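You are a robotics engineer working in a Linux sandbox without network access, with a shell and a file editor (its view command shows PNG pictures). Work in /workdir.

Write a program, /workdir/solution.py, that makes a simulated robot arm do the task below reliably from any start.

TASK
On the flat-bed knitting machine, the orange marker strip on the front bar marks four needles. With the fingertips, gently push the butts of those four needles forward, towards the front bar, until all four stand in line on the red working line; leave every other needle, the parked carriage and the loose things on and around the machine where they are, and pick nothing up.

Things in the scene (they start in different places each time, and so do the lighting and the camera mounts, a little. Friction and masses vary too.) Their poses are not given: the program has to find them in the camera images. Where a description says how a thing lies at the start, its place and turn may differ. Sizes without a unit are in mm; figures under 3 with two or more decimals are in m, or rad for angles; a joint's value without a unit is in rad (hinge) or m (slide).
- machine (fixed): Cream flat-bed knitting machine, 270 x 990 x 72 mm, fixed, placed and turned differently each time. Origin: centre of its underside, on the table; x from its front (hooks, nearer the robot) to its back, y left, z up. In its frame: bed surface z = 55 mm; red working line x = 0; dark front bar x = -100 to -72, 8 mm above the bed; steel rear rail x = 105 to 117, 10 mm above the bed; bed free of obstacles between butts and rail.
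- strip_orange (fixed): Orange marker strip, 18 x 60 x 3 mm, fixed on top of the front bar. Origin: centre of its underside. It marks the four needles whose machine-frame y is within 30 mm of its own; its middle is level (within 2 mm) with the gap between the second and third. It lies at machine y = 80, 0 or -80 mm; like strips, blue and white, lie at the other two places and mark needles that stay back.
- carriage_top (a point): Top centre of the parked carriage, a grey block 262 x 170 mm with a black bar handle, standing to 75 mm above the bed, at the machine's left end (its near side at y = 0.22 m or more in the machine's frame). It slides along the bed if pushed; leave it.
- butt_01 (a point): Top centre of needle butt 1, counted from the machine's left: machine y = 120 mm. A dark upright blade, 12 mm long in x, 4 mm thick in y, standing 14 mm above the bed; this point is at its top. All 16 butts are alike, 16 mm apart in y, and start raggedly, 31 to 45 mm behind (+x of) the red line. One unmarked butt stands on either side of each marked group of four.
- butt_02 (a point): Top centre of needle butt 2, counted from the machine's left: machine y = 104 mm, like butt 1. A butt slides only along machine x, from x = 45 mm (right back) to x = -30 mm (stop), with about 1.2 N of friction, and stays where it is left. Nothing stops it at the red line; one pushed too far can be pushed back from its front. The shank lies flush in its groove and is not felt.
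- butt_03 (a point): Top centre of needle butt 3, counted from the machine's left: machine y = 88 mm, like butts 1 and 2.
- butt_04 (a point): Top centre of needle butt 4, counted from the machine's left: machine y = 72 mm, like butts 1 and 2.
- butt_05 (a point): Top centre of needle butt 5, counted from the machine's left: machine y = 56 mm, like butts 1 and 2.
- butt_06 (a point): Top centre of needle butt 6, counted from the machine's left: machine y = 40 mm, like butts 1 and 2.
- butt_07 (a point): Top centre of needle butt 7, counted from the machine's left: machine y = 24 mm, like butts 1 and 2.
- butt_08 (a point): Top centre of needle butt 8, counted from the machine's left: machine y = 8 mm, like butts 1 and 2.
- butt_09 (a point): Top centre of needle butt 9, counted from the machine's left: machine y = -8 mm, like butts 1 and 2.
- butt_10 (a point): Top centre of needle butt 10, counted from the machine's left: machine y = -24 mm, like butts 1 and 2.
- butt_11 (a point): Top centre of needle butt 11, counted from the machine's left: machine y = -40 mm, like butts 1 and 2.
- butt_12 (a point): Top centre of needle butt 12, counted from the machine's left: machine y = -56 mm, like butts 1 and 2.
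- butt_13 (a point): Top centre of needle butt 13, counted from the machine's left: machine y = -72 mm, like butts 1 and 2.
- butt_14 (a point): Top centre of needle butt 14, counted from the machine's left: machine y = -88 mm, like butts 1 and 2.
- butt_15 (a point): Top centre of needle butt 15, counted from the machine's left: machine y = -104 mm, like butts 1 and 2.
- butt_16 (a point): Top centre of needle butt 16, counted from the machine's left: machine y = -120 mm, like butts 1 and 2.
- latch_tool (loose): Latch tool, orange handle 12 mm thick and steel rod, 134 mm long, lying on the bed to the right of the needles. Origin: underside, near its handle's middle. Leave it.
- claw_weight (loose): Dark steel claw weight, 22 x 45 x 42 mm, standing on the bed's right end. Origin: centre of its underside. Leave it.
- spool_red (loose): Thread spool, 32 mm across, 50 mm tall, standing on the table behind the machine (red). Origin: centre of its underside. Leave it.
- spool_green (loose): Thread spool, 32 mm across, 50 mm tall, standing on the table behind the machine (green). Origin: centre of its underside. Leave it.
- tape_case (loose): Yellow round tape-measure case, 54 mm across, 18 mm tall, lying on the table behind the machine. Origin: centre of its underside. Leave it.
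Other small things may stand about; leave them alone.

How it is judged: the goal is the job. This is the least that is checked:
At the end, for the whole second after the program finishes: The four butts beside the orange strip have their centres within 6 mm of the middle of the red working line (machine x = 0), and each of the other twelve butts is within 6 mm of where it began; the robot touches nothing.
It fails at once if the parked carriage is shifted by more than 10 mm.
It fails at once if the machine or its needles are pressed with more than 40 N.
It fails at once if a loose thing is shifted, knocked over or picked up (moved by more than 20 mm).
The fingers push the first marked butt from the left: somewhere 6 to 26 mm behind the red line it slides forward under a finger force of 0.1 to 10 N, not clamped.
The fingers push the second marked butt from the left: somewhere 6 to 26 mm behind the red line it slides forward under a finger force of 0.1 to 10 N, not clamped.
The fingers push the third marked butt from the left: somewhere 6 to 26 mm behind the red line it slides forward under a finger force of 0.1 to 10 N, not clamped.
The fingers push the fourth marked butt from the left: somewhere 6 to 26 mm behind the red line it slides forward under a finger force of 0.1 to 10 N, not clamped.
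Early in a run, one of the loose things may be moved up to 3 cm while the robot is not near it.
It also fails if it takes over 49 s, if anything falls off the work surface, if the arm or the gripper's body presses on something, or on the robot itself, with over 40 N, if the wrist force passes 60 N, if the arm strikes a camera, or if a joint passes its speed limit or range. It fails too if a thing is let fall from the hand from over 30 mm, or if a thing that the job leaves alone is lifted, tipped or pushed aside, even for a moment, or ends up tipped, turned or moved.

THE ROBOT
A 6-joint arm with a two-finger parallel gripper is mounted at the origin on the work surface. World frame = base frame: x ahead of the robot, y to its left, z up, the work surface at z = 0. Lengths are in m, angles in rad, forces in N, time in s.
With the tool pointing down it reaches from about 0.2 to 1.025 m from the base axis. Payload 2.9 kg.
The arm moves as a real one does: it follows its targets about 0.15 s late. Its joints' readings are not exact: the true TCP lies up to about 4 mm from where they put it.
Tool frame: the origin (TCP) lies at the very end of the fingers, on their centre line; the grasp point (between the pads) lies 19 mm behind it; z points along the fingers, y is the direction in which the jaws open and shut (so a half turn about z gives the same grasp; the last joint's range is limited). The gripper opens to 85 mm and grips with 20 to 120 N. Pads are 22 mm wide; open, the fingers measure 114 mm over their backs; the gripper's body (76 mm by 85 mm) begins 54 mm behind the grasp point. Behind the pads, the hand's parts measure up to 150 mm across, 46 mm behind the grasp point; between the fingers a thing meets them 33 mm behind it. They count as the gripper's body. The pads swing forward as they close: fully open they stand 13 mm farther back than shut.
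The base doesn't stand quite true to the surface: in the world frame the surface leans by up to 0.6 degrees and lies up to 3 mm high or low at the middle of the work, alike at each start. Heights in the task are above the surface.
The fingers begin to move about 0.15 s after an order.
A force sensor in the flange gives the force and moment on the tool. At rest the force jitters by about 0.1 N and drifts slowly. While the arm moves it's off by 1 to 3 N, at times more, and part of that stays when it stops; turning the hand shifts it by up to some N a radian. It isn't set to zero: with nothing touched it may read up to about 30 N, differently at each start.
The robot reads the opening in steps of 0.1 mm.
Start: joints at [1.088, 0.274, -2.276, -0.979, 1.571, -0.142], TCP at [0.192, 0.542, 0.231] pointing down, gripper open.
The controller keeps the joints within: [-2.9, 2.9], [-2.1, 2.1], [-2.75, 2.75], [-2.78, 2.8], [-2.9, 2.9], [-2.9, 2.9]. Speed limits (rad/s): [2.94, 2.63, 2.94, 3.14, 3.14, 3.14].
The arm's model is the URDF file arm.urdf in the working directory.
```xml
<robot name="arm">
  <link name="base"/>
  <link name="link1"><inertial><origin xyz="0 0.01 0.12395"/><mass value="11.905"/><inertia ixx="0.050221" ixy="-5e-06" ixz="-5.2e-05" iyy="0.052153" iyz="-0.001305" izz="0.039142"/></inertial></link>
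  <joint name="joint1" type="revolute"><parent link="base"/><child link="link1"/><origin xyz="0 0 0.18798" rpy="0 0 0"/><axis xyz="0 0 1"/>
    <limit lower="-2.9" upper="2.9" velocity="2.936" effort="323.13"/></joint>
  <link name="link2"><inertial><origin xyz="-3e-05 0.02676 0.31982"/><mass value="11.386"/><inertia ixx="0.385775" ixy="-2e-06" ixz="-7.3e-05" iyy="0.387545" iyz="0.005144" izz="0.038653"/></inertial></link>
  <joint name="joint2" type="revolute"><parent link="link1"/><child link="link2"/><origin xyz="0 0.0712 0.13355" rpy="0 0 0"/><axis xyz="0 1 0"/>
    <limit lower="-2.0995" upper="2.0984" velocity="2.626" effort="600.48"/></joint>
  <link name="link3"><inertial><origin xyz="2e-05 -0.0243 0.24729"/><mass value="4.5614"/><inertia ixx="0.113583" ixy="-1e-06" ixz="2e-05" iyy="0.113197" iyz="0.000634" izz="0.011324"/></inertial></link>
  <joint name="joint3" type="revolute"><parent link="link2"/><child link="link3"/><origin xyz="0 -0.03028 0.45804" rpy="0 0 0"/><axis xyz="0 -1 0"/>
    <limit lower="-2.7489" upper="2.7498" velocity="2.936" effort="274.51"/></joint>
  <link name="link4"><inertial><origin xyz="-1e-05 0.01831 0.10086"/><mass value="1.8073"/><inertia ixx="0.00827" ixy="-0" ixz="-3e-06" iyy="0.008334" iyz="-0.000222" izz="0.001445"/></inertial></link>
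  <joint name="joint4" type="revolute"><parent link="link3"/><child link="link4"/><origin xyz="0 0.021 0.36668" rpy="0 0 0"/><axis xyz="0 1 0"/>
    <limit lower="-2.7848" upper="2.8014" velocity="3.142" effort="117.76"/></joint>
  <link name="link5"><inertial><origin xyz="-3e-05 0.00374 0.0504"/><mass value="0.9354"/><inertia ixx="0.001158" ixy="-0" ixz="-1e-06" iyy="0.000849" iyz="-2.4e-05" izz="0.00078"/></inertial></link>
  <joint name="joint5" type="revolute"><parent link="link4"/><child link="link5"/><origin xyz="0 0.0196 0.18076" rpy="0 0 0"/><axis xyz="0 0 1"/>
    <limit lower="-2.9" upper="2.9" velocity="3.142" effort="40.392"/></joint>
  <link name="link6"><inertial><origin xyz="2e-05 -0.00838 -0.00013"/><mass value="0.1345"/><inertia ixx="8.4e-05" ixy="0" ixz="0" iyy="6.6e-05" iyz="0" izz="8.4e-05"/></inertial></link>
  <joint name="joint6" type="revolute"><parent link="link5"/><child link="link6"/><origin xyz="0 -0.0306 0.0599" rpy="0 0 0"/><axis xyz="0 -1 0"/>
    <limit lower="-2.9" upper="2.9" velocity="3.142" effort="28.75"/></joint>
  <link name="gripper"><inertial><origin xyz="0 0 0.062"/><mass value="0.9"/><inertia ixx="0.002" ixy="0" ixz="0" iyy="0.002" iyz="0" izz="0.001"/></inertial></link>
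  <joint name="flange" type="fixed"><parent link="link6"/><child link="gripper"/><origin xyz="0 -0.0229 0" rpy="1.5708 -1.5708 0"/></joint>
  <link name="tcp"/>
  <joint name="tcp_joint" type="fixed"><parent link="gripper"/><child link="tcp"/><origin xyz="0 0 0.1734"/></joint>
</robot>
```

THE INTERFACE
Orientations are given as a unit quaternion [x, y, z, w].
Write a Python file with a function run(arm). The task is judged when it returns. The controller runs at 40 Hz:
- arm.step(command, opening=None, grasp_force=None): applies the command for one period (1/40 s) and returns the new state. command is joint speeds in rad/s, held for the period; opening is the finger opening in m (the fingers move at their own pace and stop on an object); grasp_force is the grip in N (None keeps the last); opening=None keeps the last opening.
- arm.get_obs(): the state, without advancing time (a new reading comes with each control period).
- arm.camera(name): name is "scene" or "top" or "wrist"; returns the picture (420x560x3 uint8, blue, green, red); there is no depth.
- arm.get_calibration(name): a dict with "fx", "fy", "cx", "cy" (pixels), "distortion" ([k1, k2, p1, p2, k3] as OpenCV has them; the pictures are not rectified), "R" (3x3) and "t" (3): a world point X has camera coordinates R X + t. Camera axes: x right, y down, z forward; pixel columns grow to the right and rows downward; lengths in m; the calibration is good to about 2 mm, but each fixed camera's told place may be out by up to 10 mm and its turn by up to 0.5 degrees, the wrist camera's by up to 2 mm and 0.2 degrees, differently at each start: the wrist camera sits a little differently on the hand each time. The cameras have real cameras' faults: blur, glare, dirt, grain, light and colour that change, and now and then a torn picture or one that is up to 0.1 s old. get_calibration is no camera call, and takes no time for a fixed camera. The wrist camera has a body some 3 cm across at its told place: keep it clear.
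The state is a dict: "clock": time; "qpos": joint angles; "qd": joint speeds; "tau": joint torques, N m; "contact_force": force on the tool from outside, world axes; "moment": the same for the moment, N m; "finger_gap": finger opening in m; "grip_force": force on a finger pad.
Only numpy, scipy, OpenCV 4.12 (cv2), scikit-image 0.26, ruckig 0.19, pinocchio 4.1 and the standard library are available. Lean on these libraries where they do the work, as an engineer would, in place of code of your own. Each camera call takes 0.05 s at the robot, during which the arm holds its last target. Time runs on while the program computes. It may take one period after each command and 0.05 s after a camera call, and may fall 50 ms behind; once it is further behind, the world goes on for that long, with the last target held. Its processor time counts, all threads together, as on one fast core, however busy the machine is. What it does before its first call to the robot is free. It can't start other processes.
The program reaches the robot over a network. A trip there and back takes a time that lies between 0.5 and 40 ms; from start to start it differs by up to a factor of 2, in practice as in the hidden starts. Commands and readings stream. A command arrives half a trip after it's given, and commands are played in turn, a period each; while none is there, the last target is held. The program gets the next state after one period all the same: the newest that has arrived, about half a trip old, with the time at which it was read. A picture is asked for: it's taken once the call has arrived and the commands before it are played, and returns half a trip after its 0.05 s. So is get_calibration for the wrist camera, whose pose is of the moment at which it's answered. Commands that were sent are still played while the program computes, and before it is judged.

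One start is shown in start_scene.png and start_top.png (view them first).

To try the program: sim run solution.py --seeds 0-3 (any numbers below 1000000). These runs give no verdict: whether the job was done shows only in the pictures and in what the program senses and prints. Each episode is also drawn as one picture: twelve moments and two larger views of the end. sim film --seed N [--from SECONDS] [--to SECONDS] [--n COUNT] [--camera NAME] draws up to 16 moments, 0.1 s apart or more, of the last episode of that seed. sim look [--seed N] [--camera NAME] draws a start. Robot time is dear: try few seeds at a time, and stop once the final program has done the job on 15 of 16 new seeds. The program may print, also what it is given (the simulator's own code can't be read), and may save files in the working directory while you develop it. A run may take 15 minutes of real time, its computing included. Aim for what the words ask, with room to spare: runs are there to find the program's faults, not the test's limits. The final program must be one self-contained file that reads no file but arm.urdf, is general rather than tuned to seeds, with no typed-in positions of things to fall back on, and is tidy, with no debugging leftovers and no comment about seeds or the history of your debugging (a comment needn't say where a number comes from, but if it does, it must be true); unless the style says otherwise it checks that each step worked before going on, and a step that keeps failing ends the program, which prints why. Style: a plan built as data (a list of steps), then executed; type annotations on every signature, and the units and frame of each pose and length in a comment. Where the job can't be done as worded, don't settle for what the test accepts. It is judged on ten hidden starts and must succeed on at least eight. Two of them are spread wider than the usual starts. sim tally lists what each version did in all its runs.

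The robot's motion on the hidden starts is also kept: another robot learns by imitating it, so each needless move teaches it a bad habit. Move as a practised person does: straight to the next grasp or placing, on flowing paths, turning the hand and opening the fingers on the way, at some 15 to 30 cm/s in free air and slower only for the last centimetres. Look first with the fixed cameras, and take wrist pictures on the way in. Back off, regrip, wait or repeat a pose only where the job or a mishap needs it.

View /workdir/start_scene.png

View /workdir/start_top.png

```bash
cd /workdir; ls -la; sim --help; sim run --help; sim look --help; nproc
```

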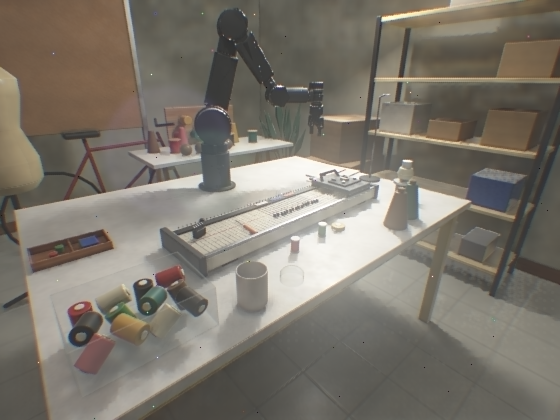

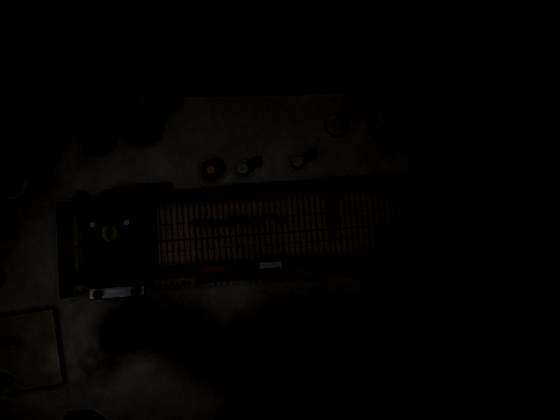

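```text
total 356
drwxr-xr-x  3 agent agent   4096 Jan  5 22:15 .
drwxr-xr-x 23 root  root    4096 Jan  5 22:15 ..
-rw-r--r--  1 agent agent   3059 Jan  1  1970 arm.urdf
drwxr-xr-x  2 agent agent   4096 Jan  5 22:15 pics
-rw-r--r--  1 agent agent 254375 Jan  1  1970 start_scene.png
-rw-r--r--  1 agent agent  88144 Jan  1  1970 start_top.png
usage: sim [-h] {run,look,film,tally} ...

positional arguments:
  {run,look,film,tally}

options:
  -h, --help            show this help message and exit
usage: sim run [-h] [--seeds SEEDS] [--film] program

positional arguments:
  program

options:
  -h, --help     show this help message and exit
  --seeds SEEDS
  --film
usage: sim look [-h] [--seed SEED] [--camera CAMERA]

options:
  -h, --help       show this help message and exit
  --seed SEED
  --camera CAMERA
4
```

```bash
cd /workdir; mkdir -p d; cat > grab.py <<'E'
import numpy as np, cv2, pickle, os, time
def run(arm):
    out={}
    o=arm.get_obs(); print(o)
    for n in ("top","scene","wrist"):
        ims=[]
        for i in range(4):
            ims.append(arm.camera(n))
        out[n]=(ims,arm.get_calibration(n))
        print(n,[round(float(i.mean()),1) for i in ims])
    for i in range(40): o=arm.step(np.zeros(6))
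    out['late']=arm.camera('top'); print(out['late'].mean())
    out['obs']=o
    k=len(os.listdir('d'))
    pickle.dump(out,open(f'd/g{time.time():.3f}.pkl','wb'))
    for n in ("top","scene","wrist"):
        c=out[n][1]; R=np.array(c['R']);print(n,c, -R.T@np.array(c['t']))
E
sim run grab.py --seeds 0-3; ls d pics; for s in 4 5 6 7; do sim look --seed $s --camera top; done
```

```text
seed 0: ran (3.37 s)
  peaks (forces smoothed over 0.04 s; joint_speed as a share of its limit): {'wrist_N': 0.03, 'joint_speed': 0.0}
  printed:
    {'clock': 0.0, 'qpos': array([ 1.0876974 ,  0.27429519, -2.27618855, -0.97846827,  1.57079998,
           -0.1423032 ]), 'qd': array([ 4.50947607e-04, -1.86334385e-04, -4.49378973e-04, -2.65953951e-04,
           -5.20241996e-04,  3.17646195e-05]), 'tau': array([ 9.73089980e-02, -5.01931870e+01,  2.00913219e+01, -6.36770398e+00,
           -2.56246101e-03,  5.47849189e-03]), 'contact_force': array([  3.8027739 ,   6.60723149, -11.0223504 ]), 'moment': array([ 0.16234007, -0.21583544, -0.07289145]), 'grip_force': 0.0, 'finger_gap': 0.085374}
    top [168.8, 168.8, 167.7, 160.3]
    scene [132.5, 132.4, 132.2, 133.3]
    wrist [178.0, 178.0, 201.8, 170.9]
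    168.84049036281178
    top {'fx': 469.04374999999993, 'fy': 469.04374999999993, 'cx': 279.5, 'cy': 209.5, 'distortion': array([0., 0., 0., 0., 0.]), 'R': array([[-1.01952327e-02, -9.99947336e-01, -1.17567834e-03],
           [-9.96748872e-01,  1.02565818e-02, -7.99155070e-02],
           [ 7.99233568e-02,  3.57098867e-04, -9.96800948e-01]]), 't': array([-0.09848722,  0.64943252,  1.29418794])} [ 0.54288118 -0.10560515  1.3418317 ]
    scene {'fx': 305.08333333333337, 'fy': 305.08333333333337, 'cx': 279.7916666666667, 'cy': 209.79166666666666, 'distortion': array([0., 0., 0., 0., 0.]), 'R': array([[ 0.65723815,  0.75364844,  0.00721376],
           [ 0.31622468, -0.26705834, -0.91031961],
           [-0.68413446,  0.60057794, -0.41384317]]), 't': array([-0.34644791, -0.14844966,  1.64482619])} [ 1.39992451 -0.76639113  0.54806264]
    wrist {'fx': 378.34999999999997, 'fy': 378.175, 'cx': 280.375, 'cy': 209.85, 'distortion': array([-0.028 ,  0.0185,  0.    ,  0.    ,  0.    ]), 'R': array([[ 9.42639827e-01, -3.33810912e-01, -6.56886462e-04],
           [-3.17349991e-01, -8.96763128e-01,  3.08390784e-01],
           [-1.03533281e-01, -2.90492973e-01, -9.51259530e-01]]), 't': array([-0.01994148,  0.50732636,  0.55792484])} [0.23756143 0.61036814 0.37426345]
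seed 1: ran (3.36 s)
  peaks (forces smoothed over 0.04 s; joint_speed as a share of its limit): {'wrist_N': 0.03, 'joint_speed': 0.0}
  printed:
    {'clock': 0.0, 'qpos': array([ 1.08769887,  0.27429654, -2.2761906 , -0.97846973,  1.5708004 ,
           -0.14229931]), 'qd': array([-3.26380359e-05,  1.54559767e-04, -3.46238492e-04, -4.01405811e-06,
            8.25425899e-04,  6.41938647e-04]), 'tau': array([ 1.00276701e-01, -5.02111327e+01,  2.00980952e+01, -6.36567161e+00,
            1.25602949e-02,  1.27485535e-02]), 'contact_force': array([ 0.79006404, -6.79916905, -2.85576077]), 'moment': array([-0.06829058,  0.02709626, -0.0757574 ]), 'grip_force': 0.0, 'finger_gap': 0.085374}
    top [53.6, 53.6, 53.6, 52.1]
    scene [123.4, 122.6, 123.5, 123.1]
    wrist [70.5, 64.1, 74.9, 74.9]
    53.633106575963716
    top {'fx': 469.04374999999993, 'fy': 469.04374999999993, 'cx': 279.5, 'cy': 209.5, 'distortion': array([0., 0., 0., 0., 0.]), 'R': array([[-0.02031395, -0.99976924, -0.00698606],
           [-0.99591116,  0.02084977, -0.08789904],
           [ 0.08802441,  0.00517192, -0.99610489]]), 't': array([-0.07381063,  0.6389029 ,  1.3098023 ])} [ 0.51949657 -0.09388877  1.36034378]
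    scene {'fx': 305.08333333333337, 'fy': 305.08333333333337, 'cx': 279.7916666666667, 'cy': 209.79166666666666, 'distortion': array([0., 0., 0., 0., 0.]), 'R': array([[ 0.66775124,  0.74428396,  0.0122337 ],
           [ 0.29460698, -0.2491492 , -0.92256783],
           [-0.68360443,  0.61964995, -0.38564094]]), 't': array([-0.35728152, -0.14235129,  1.64486583])} [ 1.40495042 -0.78878883  0.50736975]
    wrist {'fx': 378.34999999999997, 'fy': 378.175, 'cx': 280.375, 'cy': 209.85, 'distortion': array([-0.028 ,  0.0185,  0.    ,  0.    ,  0.    ]), 'R': array([[ 9.42639827e-01, -3.33810912e-01, -6.56886462e-04],
           [-3.17349991e-01, -8.96763128e-01,  3.08390784e-01],
           [-1.03533281e-01, -2.90492973e-01, -9.51259530e-01]]), 't': array([-0.01994356,  0.5073263 ,  0.55792422])} [0.23756332 0.6103672  0.37426287]
seed 2: ran (3.3 s)
  peaks (forces smoothed over 0.04 s; joint_speed as a share of its limit): {'wrist_N': 0.03, 'joint_speed': 0.0}
  printed:
    {'clock': 0.0, 'qpos': array([ 1.08770085,  0.27429659, -2.27618965, -0.9784684 ,  1.5707988 ,
           -0.14229813]), 'qd': array([-0.00011984, -0.00028205,  0.00069562,  0.0002774 ,  0.00048658,
           -0.00048244]), 'tau': array([ 9.73581611e-02, -5.02231959e+01,  2.00907871e+01, -6.36797680e+00,
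           -1.32067987e-03, -9.85360569e-03]), 'contact_force': array([-0.29059702, -2.17956902, -9.59222711]), 'moment': array([ 0.08020896,  0.13116361, -0.03158916]), 'grip_force': 0.0, 'finger_gap': 0.085374}
    top [70.4, 69.3, 69.6, 69.6]
    scene [112.8, 115.3, 112.6, 113.4]
    wrist [111.4, 112.3, 107.4, 112.3]
    70.17092120181405
    top {'fx': 469.04374999999993, 'fy': 469.04374999999993, 'cx': 279.5, 'cy': 209.5, 'distortion': array([0., 0., 0., 0., 0.]), 'R': array([[ 0.0114648 , -0.99973438,  0.01999343],
           [-0.99621176, -0.01314352, -0.08596145],
           [ 0.0862014 , -0.01893216, -0.99609783]]), 't': array([-0.1128865 ,  0.6490956 ,  1.31885527])} [ 0.53424373 -0.07935634  1.37176306]
    scene {'fx': 305.08333333333337, 'fy': 305.08333333333337, 'cx': 279.7916666666667, 'cy': 209.79166666666666, 'distortion': array([0., 0., 0., 0., 0.]), 'R': array([[ 0.64945429,  0.76017447, -0.01854468],
           [ 0.30143095, -0.27976405, -0.91152151],
           [-0.69810351,  0.58640161, -0.41083408]]), 't': array([-0.33635462, -0.15642355,  1.64989639])} [ 1.41739631 -0.75557539  0.52901264]
    wrist {'fx': 378.34999999999997, 'fy': 378.175, 'cx': 280.375, 'cy': 209.85, 'distortion': array([-0.028 ,  0.0185,  0.    ,  0.    ,  0.    ]), 'R': array([[ 9.42639789e-01, -3.33811018e-01, -6.56798606e-04],
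           [-3.17350102e-01, -8.96763042e-01,  3.08390920e-01],
           [-1.03533280e-01, -2.90493117e-01, -9.51259486e-01]]), 't': array([-0.01994358,  0.50732855,  0.55792292])} [0.23756397 0.61036887 0.37426086]
seed 3: ran (3.26 s)
  peaks (forces smoothed over 0.04 s; joint_speed as a share of its limit): {'wrist_N': 0.03, 'joint_speed': 0.0}
  printed:
    {'clock': 0.0, 'qpos': array([ 1.08769942,  0.27429632, -2.27619112, -0.97846857,  1.57080238,
           -0.14230008]), 'qd': array([-2.35008619e-04,  3.80687446e-04,  3.27452871e-04,  4.16604860e-04,
           -7.52970655e-05, -3.18216351e-04]), 'tau': array([ 8.59040338e-02, -5.02434635e+01,  2.00877040e+01, -6.35262326e+00,
            5.13725907e-03, -1.95817981e-03]), 'contact_force': array([3.27075653, 0.32402347, 0.96402456]), 'moment': array([ 0.00740031, -0.04530558, -0.01907863]), 'grip_force': 0.0, 'finger_gap': 0.085374}
    top [156.0, 154.6, 154.1, 153.8]
    scene [132.9, 133.4, 132.5, 133.2]
    wrist [79.5, 87.1, 87.1, 87.1]
    154.05392006802722
    top {'fx': 469.04374999999993, 'fy': 469.04374999999993, 'cx': 279.5, 'cy': 209.5, 'distortion': array([0., 0., 0., 0., 0.]), 'R': array([[ 0.02356797, -0.99969169, -0.00781547],
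           [-0.99806498, -0.02307823, -0.05773813],
           [ 0.05753996,  0.00916111, -0.99830117]]), 't': array([-0.09727925,  0.62368765,  1.33661896])} [ 0.54786447 -0.09510057  1.36959855]
    scene {'fx': 305.08333333333337, 'fy': 305.08333333333337, 'cx': 279.7916666666667, 'cy': 209.79166666666666, 'distortion': array([0., 0., 0., 0., 0.]), 'R': array([[ 0.65146467,  0.75867462, -0.00257006],
           [ 0.31402577, -0.27273076, -0.90939857],
           [-0.69063854,  0.59163397, -0.41591783]]), 't': array([-0.3374242 , -0.17255459,  1.65717381])} [ 1.41851464 -0.7715061   0.53146004]
    wrist {'fx': 378.34999999999997, 'fy': 378.175, 'cx': 280.375, 'cy': 209.85, 'distortion': array([-0.028 ,  0.0185,  0.    ,  0.    ,  0.    ]), 'R': array([[ 9.42639787e-01, -3.33811025e-01, -6.56946383e-04],
           [-3.17350058e-01, -8.96763035e-01,  3.08390986e-01],
           [-1.03533436e-01, -2.90493131e-01, -9.51259464e-01]]), 't': array([-0.01994178,  0.50732632,  0.55792466])} [0.23756181 0.61036798 0.37426315]
seed 0 drawn, picture: /workdir/pics/film_4_0.png
seed 1 drawn, picture: /workdir/pics/film_4_1.png
seed 2 drawn, picture: /workdir/pics/film_4_2.png
seed 3 drawn, picture: /workdir/pics/film_4_3.png
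4 run
d:
g1799187409.479.pkl
g1799187409.485.pkl
g1799187409.774.pkl
g1799187409.817.pkl

pics:
film_4_0.png
film_4_1.png
film_4_2.png
film_4_3.png
picture: /workdir/pics/look_1.png
picture: /workdir/pics/look_2.png
picture: /workdir/pics/look_3.png
picture: /workdir/pics/look_4.png
```

```bash
cd /workdir; cat > mont.py <<'E'
import pickle,glob,cv2,numpy as np
fs=sorted(glob.glob('d/g*.pkl'))
rows=[]
for f in fs[:4]:
    d=pickle.load(open(f,'rb'))
    rows.append(np.hstack([d[n][0][0] for n in ('top','scene','wrist')]))
cv2.imwrite('m.png',np.vstack(rows))
ims=[cv2.imread(f'pics/look_{i}.png') for i in range(1,5)]
print(ims[0].shape)
cv2.imwrite('m2.png',np.vstack([np.hstack(ims[:2]),np.hstack(ims[2:])]))
E
python3 mont.py
```

View /workdir/m.png

View /workdir/m2.png

```text
(420, 560, 3)
```

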